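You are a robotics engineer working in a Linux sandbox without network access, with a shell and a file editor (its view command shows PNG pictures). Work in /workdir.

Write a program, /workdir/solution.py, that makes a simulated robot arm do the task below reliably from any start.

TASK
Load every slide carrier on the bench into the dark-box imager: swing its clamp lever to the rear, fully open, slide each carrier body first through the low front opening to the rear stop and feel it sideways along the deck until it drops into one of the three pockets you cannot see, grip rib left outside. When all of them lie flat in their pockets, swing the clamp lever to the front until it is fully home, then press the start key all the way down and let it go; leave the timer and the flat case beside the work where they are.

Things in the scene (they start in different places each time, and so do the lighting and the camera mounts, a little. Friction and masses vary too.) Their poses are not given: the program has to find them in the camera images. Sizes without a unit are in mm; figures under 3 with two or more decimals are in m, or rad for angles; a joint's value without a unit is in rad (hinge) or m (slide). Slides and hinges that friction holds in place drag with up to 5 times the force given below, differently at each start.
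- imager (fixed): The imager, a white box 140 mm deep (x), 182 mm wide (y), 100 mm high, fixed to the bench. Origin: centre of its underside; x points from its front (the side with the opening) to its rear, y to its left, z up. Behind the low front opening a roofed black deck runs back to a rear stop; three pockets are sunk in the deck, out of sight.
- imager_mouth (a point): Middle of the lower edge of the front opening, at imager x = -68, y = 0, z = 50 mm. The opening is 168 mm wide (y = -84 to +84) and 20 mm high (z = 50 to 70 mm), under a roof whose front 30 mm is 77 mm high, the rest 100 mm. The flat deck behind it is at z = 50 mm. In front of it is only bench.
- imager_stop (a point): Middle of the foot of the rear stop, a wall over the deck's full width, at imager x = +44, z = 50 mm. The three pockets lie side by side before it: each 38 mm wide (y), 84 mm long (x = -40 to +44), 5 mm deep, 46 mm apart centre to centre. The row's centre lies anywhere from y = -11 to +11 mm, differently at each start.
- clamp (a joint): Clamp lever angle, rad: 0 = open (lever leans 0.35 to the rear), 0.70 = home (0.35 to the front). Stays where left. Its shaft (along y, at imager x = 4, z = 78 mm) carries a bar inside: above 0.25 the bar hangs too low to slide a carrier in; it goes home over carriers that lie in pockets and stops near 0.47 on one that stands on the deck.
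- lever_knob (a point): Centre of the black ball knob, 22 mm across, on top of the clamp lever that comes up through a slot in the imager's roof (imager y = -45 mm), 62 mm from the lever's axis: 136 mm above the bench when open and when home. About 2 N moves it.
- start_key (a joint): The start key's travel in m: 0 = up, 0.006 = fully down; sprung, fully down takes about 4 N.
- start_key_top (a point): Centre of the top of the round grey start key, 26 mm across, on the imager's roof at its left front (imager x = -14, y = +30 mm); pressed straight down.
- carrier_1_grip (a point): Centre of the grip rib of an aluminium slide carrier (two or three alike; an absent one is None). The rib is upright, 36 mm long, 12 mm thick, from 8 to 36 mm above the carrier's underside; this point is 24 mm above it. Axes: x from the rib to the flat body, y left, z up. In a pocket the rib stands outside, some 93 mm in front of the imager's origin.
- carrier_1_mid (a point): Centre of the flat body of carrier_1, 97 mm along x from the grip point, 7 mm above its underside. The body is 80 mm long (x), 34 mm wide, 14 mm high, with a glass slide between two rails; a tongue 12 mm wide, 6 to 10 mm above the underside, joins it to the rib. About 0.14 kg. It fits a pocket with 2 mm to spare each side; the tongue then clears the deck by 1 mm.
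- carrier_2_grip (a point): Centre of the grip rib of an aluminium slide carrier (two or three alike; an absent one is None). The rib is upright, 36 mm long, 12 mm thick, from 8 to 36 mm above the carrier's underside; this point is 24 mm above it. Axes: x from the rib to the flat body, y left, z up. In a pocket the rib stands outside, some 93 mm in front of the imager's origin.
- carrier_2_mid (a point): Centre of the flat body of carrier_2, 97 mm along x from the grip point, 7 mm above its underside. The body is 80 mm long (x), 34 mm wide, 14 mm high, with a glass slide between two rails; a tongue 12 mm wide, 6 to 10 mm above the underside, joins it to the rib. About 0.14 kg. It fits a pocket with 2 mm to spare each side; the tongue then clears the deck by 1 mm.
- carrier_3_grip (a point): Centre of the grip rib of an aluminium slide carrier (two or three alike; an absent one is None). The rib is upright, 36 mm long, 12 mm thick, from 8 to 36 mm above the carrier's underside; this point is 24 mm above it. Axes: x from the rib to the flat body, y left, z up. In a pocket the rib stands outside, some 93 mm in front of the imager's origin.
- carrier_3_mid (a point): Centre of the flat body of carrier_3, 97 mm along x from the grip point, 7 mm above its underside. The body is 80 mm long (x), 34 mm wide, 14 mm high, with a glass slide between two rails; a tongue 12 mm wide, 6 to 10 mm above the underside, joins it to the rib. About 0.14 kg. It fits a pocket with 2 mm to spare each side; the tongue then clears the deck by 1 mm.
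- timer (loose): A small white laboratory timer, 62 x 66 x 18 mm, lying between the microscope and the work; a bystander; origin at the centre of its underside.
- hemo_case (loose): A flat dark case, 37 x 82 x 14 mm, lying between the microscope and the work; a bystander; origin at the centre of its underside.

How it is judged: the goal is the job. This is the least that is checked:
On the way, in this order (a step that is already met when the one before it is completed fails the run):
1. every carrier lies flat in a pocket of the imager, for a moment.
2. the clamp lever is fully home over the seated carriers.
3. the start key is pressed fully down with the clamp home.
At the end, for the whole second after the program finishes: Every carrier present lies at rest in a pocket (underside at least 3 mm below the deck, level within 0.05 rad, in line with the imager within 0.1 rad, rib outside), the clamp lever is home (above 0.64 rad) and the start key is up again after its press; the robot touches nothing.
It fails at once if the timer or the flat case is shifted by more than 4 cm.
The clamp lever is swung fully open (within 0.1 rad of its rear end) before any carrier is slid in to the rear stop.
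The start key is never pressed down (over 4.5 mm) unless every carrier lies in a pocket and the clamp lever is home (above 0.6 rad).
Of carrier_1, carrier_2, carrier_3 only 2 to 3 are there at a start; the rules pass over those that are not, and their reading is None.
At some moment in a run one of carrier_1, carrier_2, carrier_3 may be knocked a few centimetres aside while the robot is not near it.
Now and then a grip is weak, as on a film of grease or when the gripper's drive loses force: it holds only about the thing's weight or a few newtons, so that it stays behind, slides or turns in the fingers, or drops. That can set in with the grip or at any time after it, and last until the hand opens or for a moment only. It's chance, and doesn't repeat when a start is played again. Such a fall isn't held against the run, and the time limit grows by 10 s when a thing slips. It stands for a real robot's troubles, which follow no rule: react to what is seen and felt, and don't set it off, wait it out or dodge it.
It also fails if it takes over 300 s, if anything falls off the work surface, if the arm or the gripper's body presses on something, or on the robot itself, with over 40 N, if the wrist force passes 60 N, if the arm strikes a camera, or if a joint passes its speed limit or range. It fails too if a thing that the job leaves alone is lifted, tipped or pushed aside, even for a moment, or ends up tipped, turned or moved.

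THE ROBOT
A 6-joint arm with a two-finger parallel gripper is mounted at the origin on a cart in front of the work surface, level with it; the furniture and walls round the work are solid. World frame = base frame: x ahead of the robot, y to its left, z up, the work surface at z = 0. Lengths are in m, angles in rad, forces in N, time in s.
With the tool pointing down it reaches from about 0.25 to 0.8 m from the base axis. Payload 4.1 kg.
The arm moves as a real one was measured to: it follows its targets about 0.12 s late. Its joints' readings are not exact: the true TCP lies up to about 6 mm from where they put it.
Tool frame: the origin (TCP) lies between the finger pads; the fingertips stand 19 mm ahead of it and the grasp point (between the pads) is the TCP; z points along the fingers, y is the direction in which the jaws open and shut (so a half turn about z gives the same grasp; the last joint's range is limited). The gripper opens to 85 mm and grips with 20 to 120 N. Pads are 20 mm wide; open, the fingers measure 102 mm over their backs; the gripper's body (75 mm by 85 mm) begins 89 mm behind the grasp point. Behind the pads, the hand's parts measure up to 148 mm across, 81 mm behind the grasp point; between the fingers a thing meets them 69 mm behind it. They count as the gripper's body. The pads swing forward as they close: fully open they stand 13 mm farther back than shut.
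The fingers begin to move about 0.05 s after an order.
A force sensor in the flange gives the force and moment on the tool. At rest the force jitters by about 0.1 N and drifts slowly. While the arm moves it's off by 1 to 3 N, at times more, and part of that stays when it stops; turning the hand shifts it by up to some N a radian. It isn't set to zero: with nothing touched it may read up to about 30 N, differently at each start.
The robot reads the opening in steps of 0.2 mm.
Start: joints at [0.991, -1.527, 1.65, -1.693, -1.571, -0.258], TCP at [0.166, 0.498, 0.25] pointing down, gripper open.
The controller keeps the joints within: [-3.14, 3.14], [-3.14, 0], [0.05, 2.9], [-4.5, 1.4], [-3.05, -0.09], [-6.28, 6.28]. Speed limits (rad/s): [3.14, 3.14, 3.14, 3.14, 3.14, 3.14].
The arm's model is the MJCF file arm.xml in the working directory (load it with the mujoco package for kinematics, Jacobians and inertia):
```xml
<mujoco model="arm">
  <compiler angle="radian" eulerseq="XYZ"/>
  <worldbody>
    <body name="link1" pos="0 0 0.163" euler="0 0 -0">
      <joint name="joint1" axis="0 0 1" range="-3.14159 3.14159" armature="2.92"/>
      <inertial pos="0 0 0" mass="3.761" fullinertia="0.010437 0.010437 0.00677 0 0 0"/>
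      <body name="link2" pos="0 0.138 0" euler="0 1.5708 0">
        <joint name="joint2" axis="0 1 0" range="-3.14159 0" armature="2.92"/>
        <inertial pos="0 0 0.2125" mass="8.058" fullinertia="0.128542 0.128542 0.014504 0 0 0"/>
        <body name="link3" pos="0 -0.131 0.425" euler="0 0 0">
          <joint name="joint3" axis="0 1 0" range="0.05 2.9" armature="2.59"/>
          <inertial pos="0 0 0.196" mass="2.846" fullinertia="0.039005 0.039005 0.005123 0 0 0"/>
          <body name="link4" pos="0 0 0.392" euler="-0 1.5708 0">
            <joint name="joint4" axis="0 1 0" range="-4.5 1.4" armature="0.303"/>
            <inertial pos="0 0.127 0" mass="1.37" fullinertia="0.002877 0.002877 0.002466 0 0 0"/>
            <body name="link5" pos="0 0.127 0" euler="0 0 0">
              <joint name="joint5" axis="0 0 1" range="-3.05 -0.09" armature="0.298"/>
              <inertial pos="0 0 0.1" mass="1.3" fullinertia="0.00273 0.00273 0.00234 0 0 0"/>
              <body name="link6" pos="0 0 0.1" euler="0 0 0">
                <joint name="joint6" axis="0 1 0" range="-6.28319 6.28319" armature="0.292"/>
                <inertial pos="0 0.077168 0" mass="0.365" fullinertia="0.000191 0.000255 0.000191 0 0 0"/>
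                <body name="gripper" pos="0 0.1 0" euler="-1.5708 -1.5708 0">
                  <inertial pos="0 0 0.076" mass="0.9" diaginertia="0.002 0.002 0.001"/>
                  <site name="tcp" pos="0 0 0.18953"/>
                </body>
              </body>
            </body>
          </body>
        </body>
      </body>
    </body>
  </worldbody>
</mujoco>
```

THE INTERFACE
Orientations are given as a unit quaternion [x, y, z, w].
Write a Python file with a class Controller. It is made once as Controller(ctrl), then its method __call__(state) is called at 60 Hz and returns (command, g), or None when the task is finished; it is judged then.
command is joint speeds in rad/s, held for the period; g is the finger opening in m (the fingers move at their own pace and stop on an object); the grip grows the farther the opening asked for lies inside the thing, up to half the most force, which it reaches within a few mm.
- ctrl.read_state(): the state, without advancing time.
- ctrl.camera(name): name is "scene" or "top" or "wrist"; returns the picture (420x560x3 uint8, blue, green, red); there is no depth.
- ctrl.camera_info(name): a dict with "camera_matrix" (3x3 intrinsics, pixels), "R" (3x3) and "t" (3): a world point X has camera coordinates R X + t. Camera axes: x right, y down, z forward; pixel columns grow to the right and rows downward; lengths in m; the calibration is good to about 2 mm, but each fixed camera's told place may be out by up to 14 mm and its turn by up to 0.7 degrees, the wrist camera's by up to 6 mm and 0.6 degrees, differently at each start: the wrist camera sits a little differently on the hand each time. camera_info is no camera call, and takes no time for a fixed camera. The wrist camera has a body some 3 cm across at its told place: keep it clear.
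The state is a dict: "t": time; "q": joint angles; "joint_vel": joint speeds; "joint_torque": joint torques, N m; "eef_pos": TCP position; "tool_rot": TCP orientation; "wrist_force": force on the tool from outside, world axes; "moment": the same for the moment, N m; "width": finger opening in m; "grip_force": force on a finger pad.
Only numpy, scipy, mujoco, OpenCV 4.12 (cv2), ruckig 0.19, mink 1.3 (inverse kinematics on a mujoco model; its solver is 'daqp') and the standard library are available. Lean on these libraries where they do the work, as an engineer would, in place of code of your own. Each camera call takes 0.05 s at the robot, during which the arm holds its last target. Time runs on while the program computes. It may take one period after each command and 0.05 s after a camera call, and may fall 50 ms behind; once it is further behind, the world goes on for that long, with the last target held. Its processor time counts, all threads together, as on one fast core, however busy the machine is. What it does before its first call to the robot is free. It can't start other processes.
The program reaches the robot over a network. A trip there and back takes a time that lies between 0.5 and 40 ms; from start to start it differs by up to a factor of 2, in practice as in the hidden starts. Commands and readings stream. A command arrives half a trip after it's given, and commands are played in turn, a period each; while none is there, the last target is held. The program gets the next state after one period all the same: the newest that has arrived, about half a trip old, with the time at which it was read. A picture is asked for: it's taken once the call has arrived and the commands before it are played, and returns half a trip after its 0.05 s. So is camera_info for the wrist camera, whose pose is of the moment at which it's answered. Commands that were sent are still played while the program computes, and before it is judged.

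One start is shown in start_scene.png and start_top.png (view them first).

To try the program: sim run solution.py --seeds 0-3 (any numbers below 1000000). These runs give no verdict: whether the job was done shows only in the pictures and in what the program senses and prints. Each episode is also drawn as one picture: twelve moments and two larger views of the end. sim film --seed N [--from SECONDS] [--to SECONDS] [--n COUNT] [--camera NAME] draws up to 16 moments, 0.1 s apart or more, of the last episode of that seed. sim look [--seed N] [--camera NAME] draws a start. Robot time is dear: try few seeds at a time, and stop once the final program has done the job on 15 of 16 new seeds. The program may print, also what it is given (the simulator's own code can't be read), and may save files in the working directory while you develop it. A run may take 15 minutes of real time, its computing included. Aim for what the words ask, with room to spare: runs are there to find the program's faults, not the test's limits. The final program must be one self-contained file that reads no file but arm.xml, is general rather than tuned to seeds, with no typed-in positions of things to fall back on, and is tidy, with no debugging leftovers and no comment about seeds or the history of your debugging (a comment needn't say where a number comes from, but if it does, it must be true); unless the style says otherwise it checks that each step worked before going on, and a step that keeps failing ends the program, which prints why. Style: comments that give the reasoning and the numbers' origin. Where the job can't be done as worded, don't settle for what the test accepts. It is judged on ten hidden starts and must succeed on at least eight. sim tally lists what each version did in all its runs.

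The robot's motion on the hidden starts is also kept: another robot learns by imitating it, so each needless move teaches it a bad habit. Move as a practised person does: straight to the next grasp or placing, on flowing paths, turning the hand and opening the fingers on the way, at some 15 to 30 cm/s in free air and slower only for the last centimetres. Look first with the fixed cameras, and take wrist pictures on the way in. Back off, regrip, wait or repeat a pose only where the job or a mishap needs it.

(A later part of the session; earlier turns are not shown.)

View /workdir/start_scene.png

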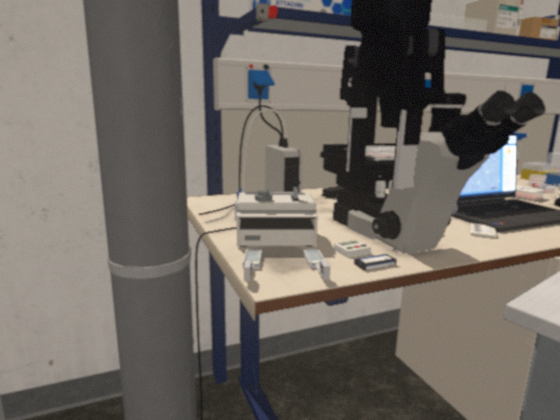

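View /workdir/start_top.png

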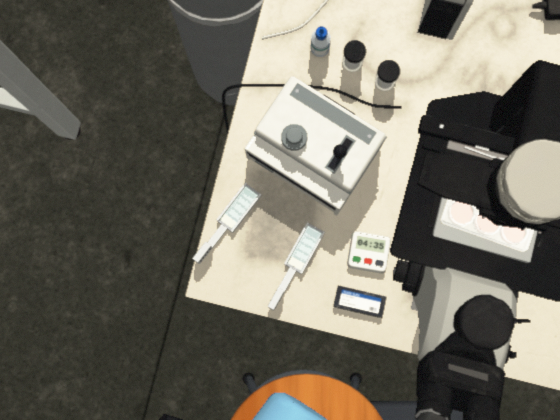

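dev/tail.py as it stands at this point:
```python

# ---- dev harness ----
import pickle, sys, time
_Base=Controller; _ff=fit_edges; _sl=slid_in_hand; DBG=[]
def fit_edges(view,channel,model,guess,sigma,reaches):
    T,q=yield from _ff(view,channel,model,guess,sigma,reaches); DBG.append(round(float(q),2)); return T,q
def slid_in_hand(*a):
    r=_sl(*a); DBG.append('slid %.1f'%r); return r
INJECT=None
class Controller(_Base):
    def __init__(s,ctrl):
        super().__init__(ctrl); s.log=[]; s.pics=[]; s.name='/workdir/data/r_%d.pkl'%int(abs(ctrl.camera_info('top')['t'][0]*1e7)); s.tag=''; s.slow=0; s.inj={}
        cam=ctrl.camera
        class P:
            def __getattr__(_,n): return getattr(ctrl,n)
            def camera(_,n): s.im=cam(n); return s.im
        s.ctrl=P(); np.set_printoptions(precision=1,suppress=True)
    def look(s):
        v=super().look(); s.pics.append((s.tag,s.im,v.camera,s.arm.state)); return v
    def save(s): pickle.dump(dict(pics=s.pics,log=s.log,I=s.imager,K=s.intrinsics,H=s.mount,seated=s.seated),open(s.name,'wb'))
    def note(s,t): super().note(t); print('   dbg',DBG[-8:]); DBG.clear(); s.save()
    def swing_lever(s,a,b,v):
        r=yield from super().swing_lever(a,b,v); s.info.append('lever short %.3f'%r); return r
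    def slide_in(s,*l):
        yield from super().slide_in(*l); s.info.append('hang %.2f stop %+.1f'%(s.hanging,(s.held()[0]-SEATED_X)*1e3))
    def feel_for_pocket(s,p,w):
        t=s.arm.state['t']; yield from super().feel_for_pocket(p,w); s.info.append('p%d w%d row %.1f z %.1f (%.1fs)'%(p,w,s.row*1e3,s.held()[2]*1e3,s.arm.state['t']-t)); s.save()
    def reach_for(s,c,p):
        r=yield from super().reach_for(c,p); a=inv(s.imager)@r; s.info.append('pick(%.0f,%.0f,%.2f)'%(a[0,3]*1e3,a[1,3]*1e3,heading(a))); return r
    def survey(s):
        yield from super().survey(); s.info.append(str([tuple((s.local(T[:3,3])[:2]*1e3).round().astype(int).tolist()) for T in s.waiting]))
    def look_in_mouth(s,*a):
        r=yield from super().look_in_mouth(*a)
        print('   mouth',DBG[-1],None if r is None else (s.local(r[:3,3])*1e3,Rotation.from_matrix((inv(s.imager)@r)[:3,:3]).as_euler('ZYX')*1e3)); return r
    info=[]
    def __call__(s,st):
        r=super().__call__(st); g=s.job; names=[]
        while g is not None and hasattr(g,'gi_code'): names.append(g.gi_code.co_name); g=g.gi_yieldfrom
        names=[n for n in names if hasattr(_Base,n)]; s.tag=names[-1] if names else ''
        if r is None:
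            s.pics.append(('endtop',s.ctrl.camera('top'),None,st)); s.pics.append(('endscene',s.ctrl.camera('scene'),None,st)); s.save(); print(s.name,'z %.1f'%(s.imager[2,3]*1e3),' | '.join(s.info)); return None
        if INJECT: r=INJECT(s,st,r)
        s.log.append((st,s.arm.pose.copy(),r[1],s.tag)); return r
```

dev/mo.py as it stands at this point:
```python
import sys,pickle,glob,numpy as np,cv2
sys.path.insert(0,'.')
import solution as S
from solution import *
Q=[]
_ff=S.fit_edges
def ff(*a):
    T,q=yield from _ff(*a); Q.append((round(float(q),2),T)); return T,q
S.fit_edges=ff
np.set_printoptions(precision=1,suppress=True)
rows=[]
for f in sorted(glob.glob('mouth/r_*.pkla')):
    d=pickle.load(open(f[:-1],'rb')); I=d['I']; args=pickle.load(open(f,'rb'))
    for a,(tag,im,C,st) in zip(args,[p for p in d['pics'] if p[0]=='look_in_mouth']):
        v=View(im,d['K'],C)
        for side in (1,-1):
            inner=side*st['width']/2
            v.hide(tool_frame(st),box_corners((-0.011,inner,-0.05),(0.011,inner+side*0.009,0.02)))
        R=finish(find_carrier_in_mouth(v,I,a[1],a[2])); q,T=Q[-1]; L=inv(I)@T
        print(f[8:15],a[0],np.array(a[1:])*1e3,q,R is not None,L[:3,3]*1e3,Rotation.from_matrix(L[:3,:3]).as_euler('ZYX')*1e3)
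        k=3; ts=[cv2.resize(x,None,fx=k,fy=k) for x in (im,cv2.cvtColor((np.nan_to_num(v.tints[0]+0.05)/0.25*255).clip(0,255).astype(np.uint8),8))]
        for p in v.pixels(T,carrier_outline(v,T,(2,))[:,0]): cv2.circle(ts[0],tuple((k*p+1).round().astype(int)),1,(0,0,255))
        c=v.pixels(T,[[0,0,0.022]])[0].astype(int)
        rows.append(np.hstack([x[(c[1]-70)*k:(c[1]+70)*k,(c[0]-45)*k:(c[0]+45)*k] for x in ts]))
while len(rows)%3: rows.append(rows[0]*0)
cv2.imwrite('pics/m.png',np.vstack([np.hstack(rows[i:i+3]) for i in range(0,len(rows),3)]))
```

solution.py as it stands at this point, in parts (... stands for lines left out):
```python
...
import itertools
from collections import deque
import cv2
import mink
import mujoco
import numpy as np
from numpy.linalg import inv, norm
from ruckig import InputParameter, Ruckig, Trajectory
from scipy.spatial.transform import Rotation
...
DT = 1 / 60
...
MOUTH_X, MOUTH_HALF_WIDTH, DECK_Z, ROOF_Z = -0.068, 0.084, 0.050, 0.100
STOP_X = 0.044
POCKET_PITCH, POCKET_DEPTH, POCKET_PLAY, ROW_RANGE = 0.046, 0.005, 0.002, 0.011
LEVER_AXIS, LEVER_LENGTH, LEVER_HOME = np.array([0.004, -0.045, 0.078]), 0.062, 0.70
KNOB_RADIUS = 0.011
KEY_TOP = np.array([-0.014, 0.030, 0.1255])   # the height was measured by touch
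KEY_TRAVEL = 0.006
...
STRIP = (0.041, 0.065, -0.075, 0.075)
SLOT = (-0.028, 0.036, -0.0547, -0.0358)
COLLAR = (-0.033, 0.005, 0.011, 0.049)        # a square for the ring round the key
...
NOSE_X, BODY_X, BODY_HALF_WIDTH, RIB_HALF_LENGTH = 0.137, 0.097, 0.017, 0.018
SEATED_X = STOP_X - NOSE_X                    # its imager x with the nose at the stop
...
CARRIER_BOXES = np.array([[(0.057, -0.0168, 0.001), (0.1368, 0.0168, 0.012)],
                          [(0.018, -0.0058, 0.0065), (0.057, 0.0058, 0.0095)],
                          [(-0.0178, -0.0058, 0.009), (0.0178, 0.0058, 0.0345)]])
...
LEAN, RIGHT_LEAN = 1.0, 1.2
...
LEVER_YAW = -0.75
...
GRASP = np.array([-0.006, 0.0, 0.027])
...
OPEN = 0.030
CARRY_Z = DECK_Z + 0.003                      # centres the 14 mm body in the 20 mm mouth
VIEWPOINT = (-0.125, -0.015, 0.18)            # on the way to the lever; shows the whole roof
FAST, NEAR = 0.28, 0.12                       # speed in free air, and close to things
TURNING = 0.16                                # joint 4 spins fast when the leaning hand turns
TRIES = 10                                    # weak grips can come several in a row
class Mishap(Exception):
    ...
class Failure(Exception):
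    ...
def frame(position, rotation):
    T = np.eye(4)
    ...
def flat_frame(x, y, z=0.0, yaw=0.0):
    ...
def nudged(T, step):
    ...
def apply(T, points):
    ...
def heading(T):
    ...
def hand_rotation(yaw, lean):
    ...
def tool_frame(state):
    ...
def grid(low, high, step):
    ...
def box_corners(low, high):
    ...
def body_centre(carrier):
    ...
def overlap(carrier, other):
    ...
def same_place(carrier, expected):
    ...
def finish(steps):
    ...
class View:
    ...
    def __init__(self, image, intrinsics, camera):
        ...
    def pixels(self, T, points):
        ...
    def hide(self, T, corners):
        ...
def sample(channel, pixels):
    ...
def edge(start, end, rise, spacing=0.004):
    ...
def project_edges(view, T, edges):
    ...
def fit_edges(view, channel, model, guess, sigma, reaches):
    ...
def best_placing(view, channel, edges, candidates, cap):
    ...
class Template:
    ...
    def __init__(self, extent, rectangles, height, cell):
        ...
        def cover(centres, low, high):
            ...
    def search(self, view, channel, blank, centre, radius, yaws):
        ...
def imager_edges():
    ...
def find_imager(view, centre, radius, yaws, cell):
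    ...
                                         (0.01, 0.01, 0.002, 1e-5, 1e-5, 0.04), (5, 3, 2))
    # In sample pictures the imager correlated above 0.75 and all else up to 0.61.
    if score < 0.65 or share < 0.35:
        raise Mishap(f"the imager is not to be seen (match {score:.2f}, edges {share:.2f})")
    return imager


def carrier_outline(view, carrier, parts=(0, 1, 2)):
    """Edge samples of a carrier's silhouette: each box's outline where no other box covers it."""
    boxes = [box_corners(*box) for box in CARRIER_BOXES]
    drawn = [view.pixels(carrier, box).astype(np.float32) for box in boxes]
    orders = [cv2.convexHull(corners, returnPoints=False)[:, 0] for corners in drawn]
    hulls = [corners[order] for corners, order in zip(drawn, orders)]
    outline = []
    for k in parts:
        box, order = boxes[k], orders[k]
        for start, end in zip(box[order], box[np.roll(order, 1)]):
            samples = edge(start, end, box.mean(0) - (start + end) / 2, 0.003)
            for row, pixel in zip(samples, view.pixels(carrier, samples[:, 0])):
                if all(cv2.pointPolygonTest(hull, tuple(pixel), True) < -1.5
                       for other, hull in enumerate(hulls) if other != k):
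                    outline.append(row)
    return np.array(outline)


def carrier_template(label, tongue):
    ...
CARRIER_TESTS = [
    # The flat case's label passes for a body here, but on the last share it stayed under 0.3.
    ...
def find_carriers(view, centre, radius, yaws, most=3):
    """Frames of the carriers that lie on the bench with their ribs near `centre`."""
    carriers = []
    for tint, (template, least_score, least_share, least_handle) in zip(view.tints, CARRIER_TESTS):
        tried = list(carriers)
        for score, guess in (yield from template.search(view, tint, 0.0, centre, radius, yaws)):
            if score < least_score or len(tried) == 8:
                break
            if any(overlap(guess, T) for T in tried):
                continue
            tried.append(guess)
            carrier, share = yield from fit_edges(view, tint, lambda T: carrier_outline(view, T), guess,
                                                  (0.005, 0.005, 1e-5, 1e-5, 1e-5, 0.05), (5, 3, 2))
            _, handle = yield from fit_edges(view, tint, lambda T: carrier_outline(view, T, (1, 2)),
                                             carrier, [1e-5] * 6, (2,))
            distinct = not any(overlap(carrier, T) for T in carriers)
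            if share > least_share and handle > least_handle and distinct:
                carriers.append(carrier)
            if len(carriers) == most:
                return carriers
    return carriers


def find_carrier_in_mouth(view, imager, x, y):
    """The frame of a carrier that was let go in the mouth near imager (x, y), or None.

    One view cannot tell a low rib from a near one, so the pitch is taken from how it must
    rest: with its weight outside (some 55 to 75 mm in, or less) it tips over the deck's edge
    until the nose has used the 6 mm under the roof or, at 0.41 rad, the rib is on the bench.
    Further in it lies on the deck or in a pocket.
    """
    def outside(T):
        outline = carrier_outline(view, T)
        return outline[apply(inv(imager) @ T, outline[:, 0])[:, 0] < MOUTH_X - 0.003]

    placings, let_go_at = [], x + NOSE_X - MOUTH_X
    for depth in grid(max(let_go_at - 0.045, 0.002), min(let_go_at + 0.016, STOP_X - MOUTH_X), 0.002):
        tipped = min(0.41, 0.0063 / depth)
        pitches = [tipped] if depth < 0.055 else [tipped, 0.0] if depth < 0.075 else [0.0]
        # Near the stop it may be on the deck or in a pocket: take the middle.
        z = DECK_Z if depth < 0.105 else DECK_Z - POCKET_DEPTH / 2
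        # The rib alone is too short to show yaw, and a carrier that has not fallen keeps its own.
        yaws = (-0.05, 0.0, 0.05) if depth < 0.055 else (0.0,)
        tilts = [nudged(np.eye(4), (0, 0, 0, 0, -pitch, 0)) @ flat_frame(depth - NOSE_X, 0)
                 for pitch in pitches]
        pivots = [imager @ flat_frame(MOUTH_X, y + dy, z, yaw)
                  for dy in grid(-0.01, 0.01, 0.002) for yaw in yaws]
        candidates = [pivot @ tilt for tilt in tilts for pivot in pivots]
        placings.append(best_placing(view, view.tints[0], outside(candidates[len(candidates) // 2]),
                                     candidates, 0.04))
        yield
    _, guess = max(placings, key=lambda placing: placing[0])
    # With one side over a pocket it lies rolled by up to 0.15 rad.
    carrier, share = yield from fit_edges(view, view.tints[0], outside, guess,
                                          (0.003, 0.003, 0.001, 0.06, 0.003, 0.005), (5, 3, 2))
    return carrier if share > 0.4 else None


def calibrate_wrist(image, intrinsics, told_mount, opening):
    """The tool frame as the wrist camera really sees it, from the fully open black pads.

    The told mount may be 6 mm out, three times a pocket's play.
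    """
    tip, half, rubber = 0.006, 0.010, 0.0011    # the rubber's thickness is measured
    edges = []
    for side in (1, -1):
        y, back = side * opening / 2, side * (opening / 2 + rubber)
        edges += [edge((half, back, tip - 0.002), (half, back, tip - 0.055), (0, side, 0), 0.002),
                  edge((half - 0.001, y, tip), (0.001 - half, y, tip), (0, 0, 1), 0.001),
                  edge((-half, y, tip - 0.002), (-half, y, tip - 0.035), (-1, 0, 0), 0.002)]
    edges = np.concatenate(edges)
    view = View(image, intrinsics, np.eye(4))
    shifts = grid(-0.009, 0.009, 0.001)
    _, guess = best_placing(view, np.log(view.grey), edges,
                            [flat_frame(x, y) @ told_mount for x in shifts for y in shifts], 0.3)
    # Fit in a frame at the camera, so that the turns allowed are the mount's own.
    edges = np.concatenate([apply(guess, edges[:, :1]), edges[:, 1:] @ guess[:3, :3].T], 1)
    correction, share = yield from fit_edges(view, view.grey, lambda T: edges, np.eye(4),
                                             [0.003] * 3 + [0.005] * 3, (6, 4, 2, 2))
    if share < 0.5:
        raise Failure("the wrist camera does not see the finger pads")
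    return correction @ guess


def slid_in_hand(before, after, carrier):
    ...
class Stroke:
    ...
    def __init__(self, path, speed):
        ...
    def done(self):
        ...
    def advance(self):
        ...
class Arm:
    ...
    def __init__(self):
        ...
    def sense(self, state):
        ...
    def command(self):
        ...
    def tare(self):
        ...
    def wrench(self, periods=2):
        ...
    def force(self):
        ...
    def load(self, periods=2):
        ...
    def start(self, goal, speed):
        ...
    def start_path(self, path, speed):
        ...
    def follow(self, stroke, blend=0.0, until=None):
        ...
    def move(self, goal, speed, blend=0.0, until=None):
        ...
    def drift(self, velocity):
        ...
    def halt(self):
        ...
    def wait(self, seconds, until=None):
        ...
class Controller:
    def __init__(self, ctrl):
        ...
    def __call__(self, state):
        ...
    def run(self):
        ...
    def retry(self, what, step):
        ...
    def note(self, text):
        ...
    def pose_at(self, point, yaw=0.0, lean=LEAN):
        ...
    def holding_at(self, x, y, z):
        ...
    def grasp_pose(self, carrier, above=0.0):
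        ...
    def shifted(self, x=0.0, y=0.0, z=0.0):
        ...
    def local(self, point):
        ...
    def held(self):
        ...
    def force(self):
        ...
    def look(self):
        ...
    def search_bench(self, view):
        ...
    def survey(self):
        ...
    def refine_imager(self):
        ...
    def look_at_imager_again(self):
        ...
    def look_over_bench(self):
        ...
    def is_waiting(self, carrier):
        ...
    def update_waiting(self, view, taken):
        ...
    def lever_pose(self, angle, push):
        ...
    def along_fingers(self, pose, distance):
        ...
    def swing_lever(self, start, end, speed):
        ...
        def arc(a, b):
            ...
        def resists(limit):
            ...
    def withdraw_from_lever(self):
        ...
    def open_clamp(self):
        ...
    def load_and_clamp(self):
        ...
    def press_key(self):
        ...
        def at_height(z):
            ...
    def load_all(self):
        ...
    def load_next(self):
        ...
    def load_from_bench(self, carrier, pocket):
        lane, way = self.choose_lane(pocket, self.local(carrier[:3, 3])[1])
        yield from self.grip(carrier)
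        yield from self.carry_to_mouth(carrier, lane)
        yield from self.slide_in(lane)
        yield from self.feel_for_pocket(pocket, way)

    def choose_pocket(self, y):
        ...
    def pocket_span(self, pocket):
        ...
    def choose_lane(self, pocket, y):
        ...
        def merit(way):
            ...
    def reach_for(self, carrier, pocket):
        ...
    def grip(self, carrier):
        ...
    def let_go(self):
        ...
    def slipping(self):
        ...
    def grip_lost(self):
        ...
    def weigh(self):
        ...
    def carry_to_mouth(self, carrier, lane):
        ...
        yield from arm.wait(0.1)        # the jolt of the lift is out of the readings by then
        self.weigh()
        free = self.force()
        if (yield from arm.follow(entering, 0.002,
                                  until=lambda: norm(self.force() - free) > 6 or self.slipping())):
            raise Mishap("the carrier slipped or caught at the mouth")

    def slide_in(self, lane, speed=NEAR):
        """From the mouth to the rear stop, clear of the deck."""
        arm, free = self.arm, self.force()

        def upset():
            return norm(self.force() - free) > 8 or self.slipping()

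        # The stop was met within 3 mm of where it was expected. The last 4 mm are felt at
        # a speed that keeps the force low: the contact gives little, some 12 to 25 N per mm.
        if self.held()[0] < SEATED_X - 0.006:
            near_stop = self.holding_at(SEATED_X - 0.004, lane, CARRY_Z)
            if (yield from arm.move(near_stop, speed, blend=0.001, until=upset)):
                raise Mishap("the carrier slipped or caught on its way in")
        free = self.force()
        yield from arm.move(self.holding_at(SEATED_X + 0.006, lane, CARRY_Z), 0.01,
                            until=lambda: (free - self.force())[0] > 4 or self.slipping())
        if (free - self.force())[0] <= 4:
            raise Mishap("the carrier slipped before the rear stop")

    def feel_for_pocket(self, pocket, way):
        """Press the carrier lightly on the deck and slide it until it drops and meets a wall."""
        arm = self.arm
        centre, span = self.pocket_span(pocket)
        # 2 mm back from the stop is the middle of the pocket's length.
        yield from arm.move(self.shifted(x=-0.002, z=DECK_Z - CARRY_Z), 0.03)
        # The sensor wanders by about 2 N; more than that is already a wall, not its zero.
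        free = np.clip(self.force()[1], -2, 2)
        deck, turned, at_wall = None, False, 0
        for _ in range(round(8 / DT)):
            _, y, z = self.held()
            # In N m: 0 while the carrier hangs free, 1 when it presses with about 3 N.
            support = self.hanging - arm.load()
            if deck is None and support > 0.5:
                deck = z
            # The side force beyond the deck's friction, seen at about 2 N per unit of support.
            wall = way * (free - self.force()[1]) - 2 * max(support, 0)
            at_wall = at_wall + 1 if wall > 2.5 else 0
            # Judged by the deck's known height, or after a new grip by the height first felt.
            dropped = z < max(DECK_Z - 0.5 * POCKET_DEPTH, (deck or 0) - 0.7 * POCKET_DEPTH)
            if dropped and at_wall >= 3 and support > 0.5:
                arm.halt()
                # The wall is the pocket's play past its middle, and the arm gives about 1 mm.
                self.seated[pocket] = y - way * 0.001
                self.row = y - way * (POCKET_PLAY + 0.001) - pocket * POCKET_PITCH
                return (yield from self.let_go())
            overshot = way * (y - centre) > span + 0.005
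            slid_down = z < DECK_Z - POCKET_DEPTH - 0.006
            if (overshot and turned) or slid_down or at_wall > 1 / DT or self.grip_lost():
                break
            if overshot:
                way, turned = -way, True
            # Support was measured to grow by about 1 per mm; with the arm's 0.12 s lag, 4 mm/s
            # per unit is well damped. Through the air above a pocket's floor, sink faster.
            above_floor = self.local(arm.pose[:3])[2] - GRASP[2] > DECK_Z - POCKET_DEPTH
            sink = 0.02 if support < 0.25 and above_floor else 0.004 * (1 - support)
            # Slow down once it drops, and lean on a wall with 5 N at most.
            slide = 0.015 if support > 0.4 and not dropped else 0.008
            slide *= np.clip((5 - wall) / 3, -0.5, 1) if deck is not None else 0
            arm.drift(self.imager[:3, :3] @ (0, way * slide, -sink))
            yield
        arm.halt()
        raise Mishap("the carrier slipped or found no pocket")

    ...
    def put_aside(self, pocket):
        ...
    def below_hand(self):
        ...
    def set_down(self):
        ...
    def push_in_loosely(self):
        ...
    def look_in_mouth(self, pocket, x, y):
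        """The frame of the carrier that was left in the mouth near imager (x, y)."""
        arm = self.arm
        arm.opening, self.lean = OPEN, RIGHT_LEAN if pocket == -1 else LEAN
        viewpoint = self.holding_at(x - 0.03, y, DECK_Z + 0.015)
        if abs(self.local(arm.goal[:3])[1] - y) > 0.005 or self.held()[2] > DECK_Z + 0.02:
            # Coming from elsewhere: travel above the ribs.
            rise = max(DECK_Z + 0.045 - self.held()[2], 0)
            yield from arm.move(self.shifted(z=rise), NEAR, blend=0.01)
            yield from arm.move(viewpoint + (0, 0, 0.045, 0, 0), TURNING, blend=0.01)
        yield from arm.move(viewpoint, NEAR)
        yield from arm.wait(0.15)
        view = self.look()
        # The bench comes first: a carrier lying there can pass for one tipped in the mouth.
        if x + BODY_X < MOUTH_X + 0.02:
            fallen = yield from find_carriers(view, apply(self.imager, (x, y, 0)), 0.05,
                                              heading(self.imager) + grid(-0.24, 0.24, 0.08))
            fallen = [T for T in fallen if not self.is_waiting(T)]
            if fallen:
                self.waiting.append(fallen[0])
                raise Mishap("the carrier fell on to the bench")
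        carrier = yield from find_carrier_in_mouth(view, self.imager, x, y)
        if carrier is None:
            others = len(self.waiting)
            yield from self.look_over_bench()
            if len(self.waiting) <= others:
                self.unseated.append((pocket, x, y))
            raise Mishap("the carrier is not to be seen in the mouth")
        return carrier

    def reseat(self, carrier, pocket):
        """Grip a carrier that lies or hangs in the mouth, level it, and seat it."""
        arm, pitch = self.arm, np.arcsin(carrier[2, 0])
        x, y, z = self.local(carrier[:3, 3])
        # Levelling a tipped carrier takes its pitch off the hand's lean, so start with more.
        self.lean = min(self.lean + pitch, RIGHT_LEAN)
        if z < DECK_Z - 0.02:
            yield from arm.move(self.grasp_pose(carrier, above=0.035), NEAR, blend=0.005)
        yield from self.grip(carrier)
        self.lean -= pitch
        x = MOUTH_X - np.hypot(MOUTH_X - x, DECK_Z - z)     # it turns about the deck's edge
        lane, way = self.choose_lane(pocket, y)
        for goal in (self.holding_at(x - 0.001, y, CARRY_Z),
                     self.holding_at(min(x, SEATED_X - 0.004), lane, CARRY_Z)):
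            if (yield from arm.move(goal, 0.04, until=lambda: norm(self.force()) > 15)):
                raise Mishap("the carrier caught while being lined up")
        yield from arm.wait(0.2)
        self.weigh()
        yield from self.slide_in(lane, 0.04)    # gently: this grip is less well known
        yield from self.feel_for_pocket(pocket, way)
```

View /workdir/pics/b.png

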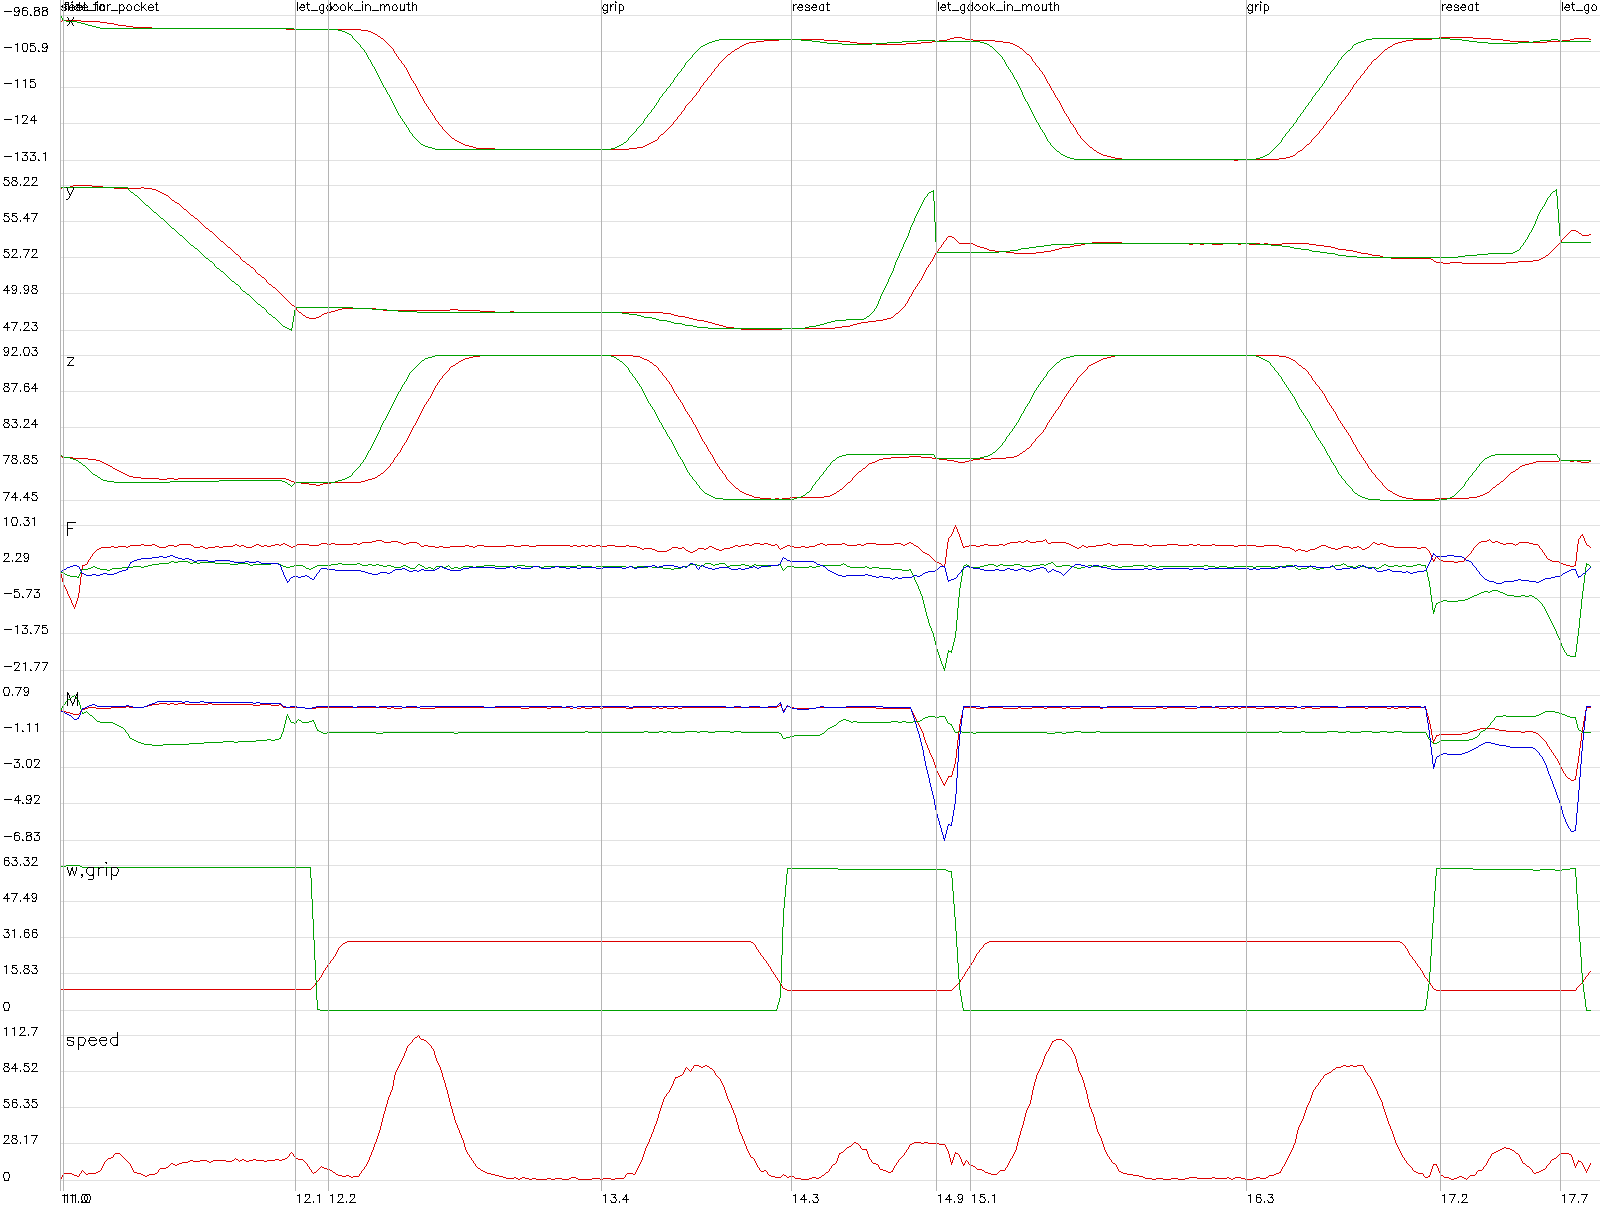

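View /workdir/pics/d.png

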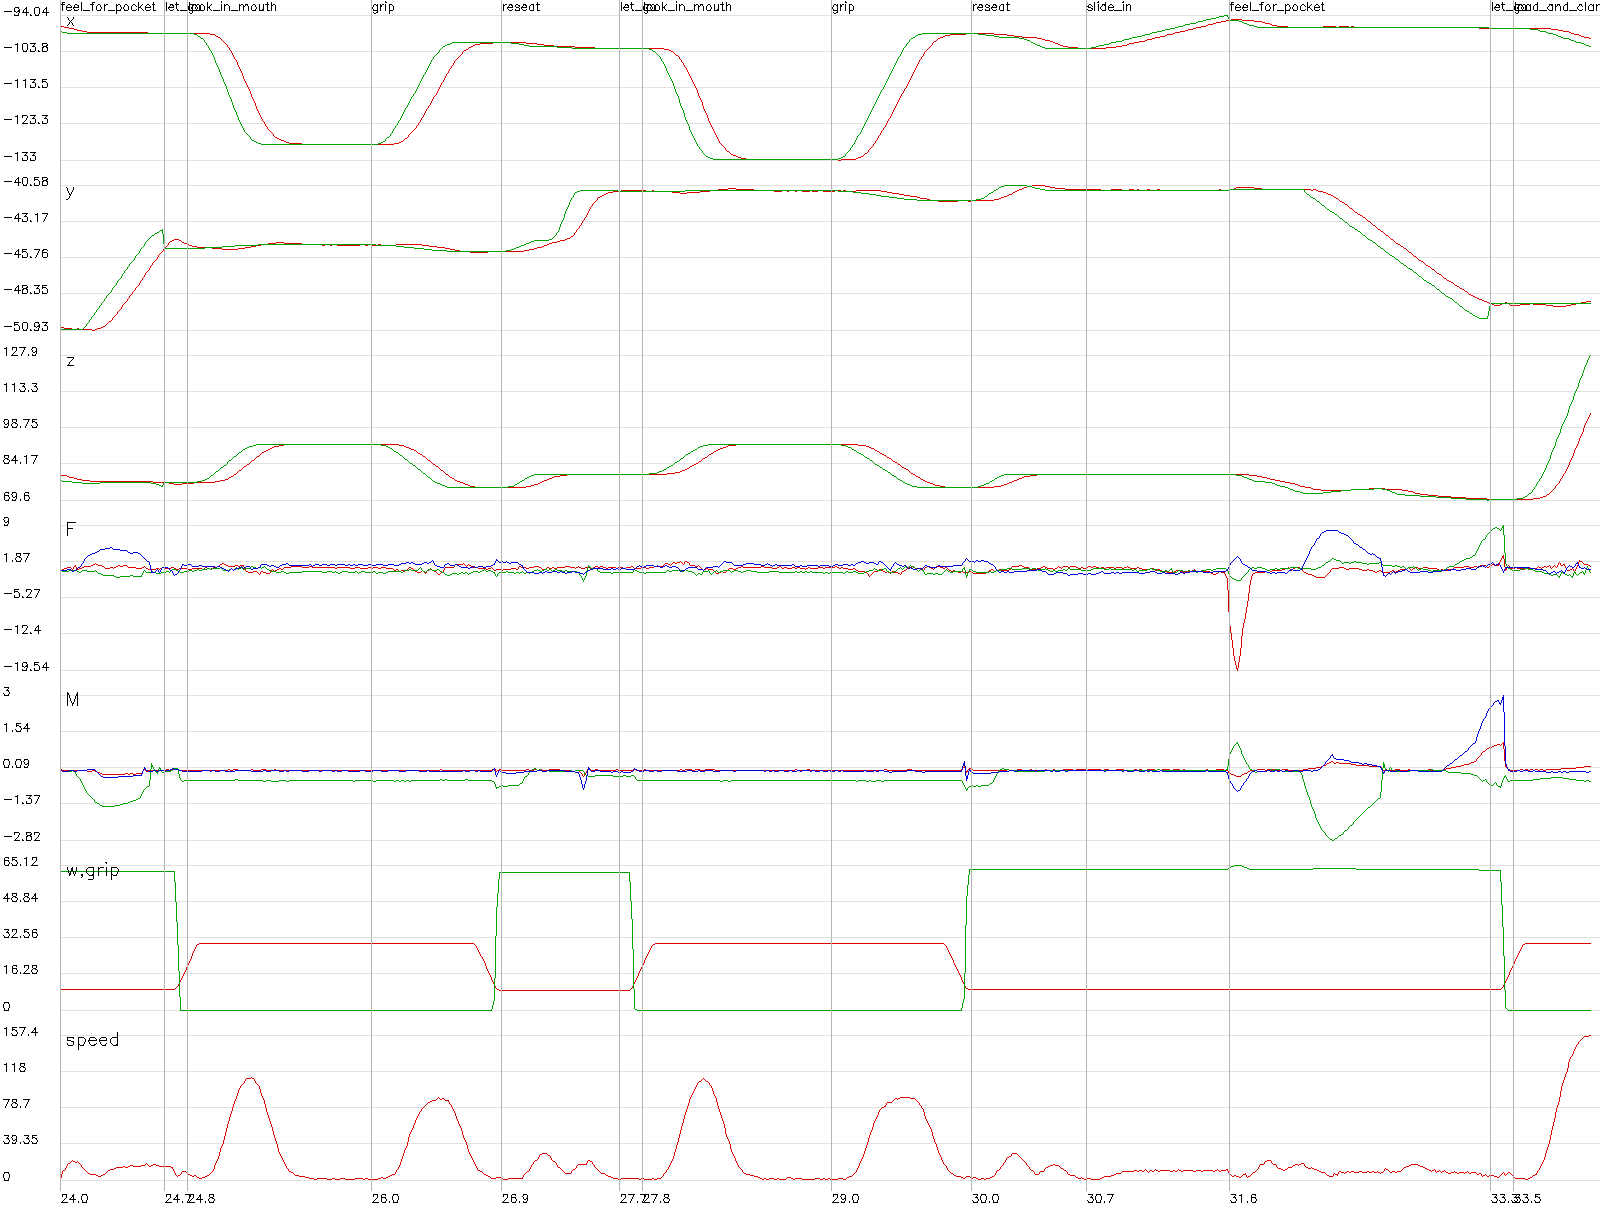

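```bash
cd /workdir && python - <<'E'
s=open('solution.py').read()
def rep(a,b):
    global s
    assert s.count(a)==1,(s.count(a),a); s=s.replace(a,b)
def between(a,b,new):
    global s
    i=s.index(a); j=s.index(b,i); s=s[:i]+new+s[j:]

between("def carrier_outline(","    drawn = ",'''def carrier_outline(view, carrier, body=True, visible_to=NOSE_X):
    """Edge samples of a carrier's silhouette: each box's outline where no other box covers it.

    The body's own edges may be left out, and what lies beyond x = `visible_to` is cut off.
    """
    boxes = [box_corners(low, np.minimum(high, (visible_to, 1, 1)))
             for low, high in CARRIER_BOXES if low[0] < visible_to - 0.002]
''')
rep("    for k in parts:\n","    for k in range(0 if body else 1, len(boxes)):\n")
rep("carrier_outline(view, T, (1, 2))","carrier_outline(view, T, False)")

between("def find_carrier_in_mouth","def calibrate_wrist",'''def ways_to_rest(depth):
    """(pitch, roll, height) in which a carrier can lie with its nose `depth` inside the mouth.

    With its weight outside (some 55 to 75 mm in, or less) it tips over the deck's edge until the
    nose has used the 6 mm under the roof or, at 0.41 rad, the rib is on the bench. At the stop
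    one side may sink into a pocket: by 5 mm over its whole width, or over as little as half.
    One that lies right in a pocket looks the same as one on the deck a few mm further out.
    """
    ways = [(min(0.41, 0.0063 / depth), 0.0, DECK_Z)] if depth < 0.075 else []
    if depth >= 0.055:
        ways.append((0.0, 0.0, DECK_Z))
    if depth > 0.105:
        ways += [(0.0, side * roll, DECK_Z - POCKET_DEPTH + BODY_HALF_WIDTH * roll)
                 for side in (1, -1) for roll in (0.15, 0.22, 0.29)]
    return ways


def find_carrier_in_mouth(view, imager, x, y):
    """The frame of a carrier that was let go in the mouth near imager (x, y), or None.

    One view cannot tell a low rib from a near one, so the height comes from how it must rest.
    """
    def outside(T):
        local = inv(imager) @ T
        outline = carrier_outline(view, T, visible_to=(MOUTH_X - local[0, 3]) / local[0, 0] + 0.005)
        return outline[apply(local, outline[:, 0])[:, 0] < MOUTH_X - 0.003]

    placings, let_go_at = [], x + NOSE_X - MOUTH_X
    for depth in grid(max(let_go_at - 0.045, 0.002), min(let_go_at + 0.016, STOP_X - MOUTH_X), 0.002):
        # The rib alone is too short to show yaw, and a carrier that has not fallen keeps its own.
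        yaws = (-0.05, 0.0, 0.05) if depth < 0.055 else (0.0,)
        for pitch, roll, z in ways_to_rest(depth):
            tilt = nudged(np.eye(4), (0, 0, 0, roll, -pitch, 0)) @ flat_frame(depth - NOSE_X, 0)
            candidates = [imager @ flat_frame(MOUTH_X, y + dy, z, yaw) @ tilt
                          for dy in grid(-0.01, 0.01, 0.001) for yaw in yaws]
            placings.append(best_placing(view, view.tints[0], outside(candidates[len(candidates) // 2]),
                                         candidates, 0.04))
        yield
    _, guess = max(placings, key=lambda placing: placing[0])
    carrier, share = yield from fit_edges(view, view.tints[0], outside, guess,
                                          (0.003, 0.003, 0.001, 0.04, 0.003, 0.005), (5, 3, 2))
    return carrier if share > 0.4 else None


''')
rep('''        yield from self.slide_in(lane)
''','''        # The stop was met within 3 mm of where it was expected.
        yield from self.slide_in(NEAR, doubt=0.004)
''')
between("    def slide_in(","    def feel_for_pocket",'''    def slide_in(self, speed, doubt):
        """Straight on to the rear stop, clear of the deck. The last `doubt` of the way is felt."""
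        arm, free = self.arm, self.force()

        def to_go():
            return SEATED_X + GRASP[0] - self.local(arm.goal[:3])[0]

        def upset():
            return norm(self.force() - free) > 8 or self.slipping()

        if to_go() > doubt + 0.002:
            if (yield from arm.move(self.shifted(x=to_go() - doubt), speed, blend=0.001, until=upset)):
                raise Mishap("the carrier slipped or caught on its way in")
        # Slowly, to keep the force low: the contact gives little, some 12 to 25 N per mm.
        free = self.force()
        yield from arm.move(self.shifted(x=to_go() + 0.007), 0.01,
                            until=lambda: (free - self.force())[0] > 4 or self.slipping())
        if (free - self.force())[0] <= 4:
            raise Mishap("the carrier slipped before the rear stop")

''')
rep("deck, turned, at_wall = None, False, 0","deck, turned, at_wall, other_wall = None, False, 0, np.inf")
between("            if dropped and at_wall >= 3","            # Support was measured",'''            # One that was gripped in its pocket does not drop, but has a wall close on each side.
            # On the deck, neighbours and the mouth's sides leave at least 20 mm of play.
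            boxed_in = abs(y - other_wall) < 0.012
            if (dropped or boxed_in) and at_wall >= 3 and support > 0.5:
                arm.halt()
                # The wall is the pocket's play past its middle, and the arm gives about 1 mm.
                self.seated[pocket] = y - way * 0.001
                self.row = y - way * (POCKET_PLAY + 0.001) - pocket * POCKET_PITCH
                return (yield from self.let_go())
            blocked = at_wall > (1.0 if dropped or turned else 0.3) / DT
            at_end = blocked or way * (y - centre) > span + 0.005
            slid_down = z < DECK_Z - POCKET_DEPTH - 0.006
            if (at_end and turned) or slid_down or self.grip_lost():
                break
            if at_end:
                way, turned, at_wall, other_wall = -way, True, 0, y if blocked else np.inf
''')
rep('''        if carrier is None:
            others''','''        if carrier is None and x > SEATED_X - 0.025:
            return self.imager @ flat_frame(x, y, DECK_Z)       # so far in, it cannot have fallen
        if carrier is None:
            others''')
s=s[:s.index("    def reseat(")]+'''    def reseat(self, carrier, pocket):
        """Grip a carrier that was left in the mouth, and seat it."""
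        near_stop = self.local(carrier[:3, 3])[0] > SEATED_X - 0.025
        way = yield from (self.lift_in_place if near_stop else self.level_and_line_up)(carrier, pocket)
        yield from self.arm.wait(0.2)
        self.weigh()
        # Gently: this grip is less well known, by up to 9 mm if the carrier lay in a pocket.
        yield from self.slide_in(0.04, doubt=0.012)
        yield from self.feel_for_pocket(pocket, way)

    def lift_in_place(self, carrier, pocket):
        """Take up a carrier that may lie in or half in a pocket. Gives the way to feel."""
        # Closing, the pads set a rolled carrier upright under its rib.
        x, y, _ = self.local(apply(carrier, GRASP)) - GRASP
        yield from self.grip(self.imager @ flat_frame(x, y, DECK_Z))
        # A rolled one lay up to 2.5 mm below the deck's height; a flat one has 6 mm of headroom.
        yield from self.arm.move(self.shifted(z=0.004), 0.04)
        leaning = y - self.local(carrier[:3, 3])[1]     # the rib leans towards the pocket
        return 1 if (leaning if abs(leaning) > 0.003 else self.pocket_span(pocket)[0] - y) > 0 else -1

    def level_and_line_up(self, carrier, pocket):
        """Take up a carrier that lies or hangs on the deck's front. Gives the way to feel."""
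        arm, pitch = self.arm, np.arcsin(carrier[2, 0])
        x, y, z = self.local(carrier[:3, 3])
        # Levelling a tipped carrier takes its pitch off the hand's lean, so start with more.
        self.lean = min(self.lean + pitch, RIGHT_LEAN)
        if z < DECK_Z - 0.02:
            yield from arm.move(self.grasp_pose(carrier, above=0.035), NEAR, blend=0.005)
        yield from self.grip(carrier)
        self.lean -= pitch
        x = MOUTH_X - np.hypot(MOUTH_X - x, DECK_Z - z)     # it turns about the deck's edge
        lane, way = self.choose_lane(pocket, y)
        for goal in (self.holding_at(x - 0.001, y, CARRY_Z), self.holding_at(x, lane, CARRY_Z)):
            if (yield from arm.move(goal, 0.04, until=lambda: norm(self.force()) > 15)):
                raise Mishap("the carrier caught while being lined up")
        return way
'''
open('solution.py','w').write(s)
E
sed -i 's/def slide_in(s,\*l):/def slide_in(s,*l,**k):/; s/super().slide_in(\*l)/super().slide_in(*l,**k)/' dev/tail.py
sed -i 's/carrier_outline(v,T,(2,))/carrier_outline(v,T,visible_to=(MOUTH_X-L[0,3])+0.005)/' dev/mo.py
python -m pyflakes solution.py; awk 'length>105{print FILENAME": "FNR": "length}' solution.py; time python dev/mo.py
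```

View /workdir/pics/m.png

```text
2982996 1 [-94.5  48.6] 0.81 True [-98.6  47.9  50. ] [-0.2  0.  15.4]
2982996 1 [-97.1  53.8] 0.58 True [-98.6  53.   49.8] [-0.3 -0.   3. ]
3225386 0 [-93.5  -2.6] 0.55 True [-93.3  -7.   47.5] [   0.6    0.1 -165. ]
3225386 -1 [-92.9 -44.9] 0.82 True [-97.5 -44.7  49.8] [-0.1  0.1 15. ]
3225386 -1 [-97. -41.] 0.79 True [-95.3 -40.8  50.1] [ 0.6  0.  21.6]
3412550 0 [-95.3  -2.6] 0.55 True [-93.3  -7.6  48.7] [   0.4    0.2 -221.7]
3412550 0 [-95.3  -2.6] 0.53 True [-93.6  -7.7  48.7] [   0.4    0.1 -215.1]

real	0m5.313s
user	0m4.795s
sys	0m0.716s
```

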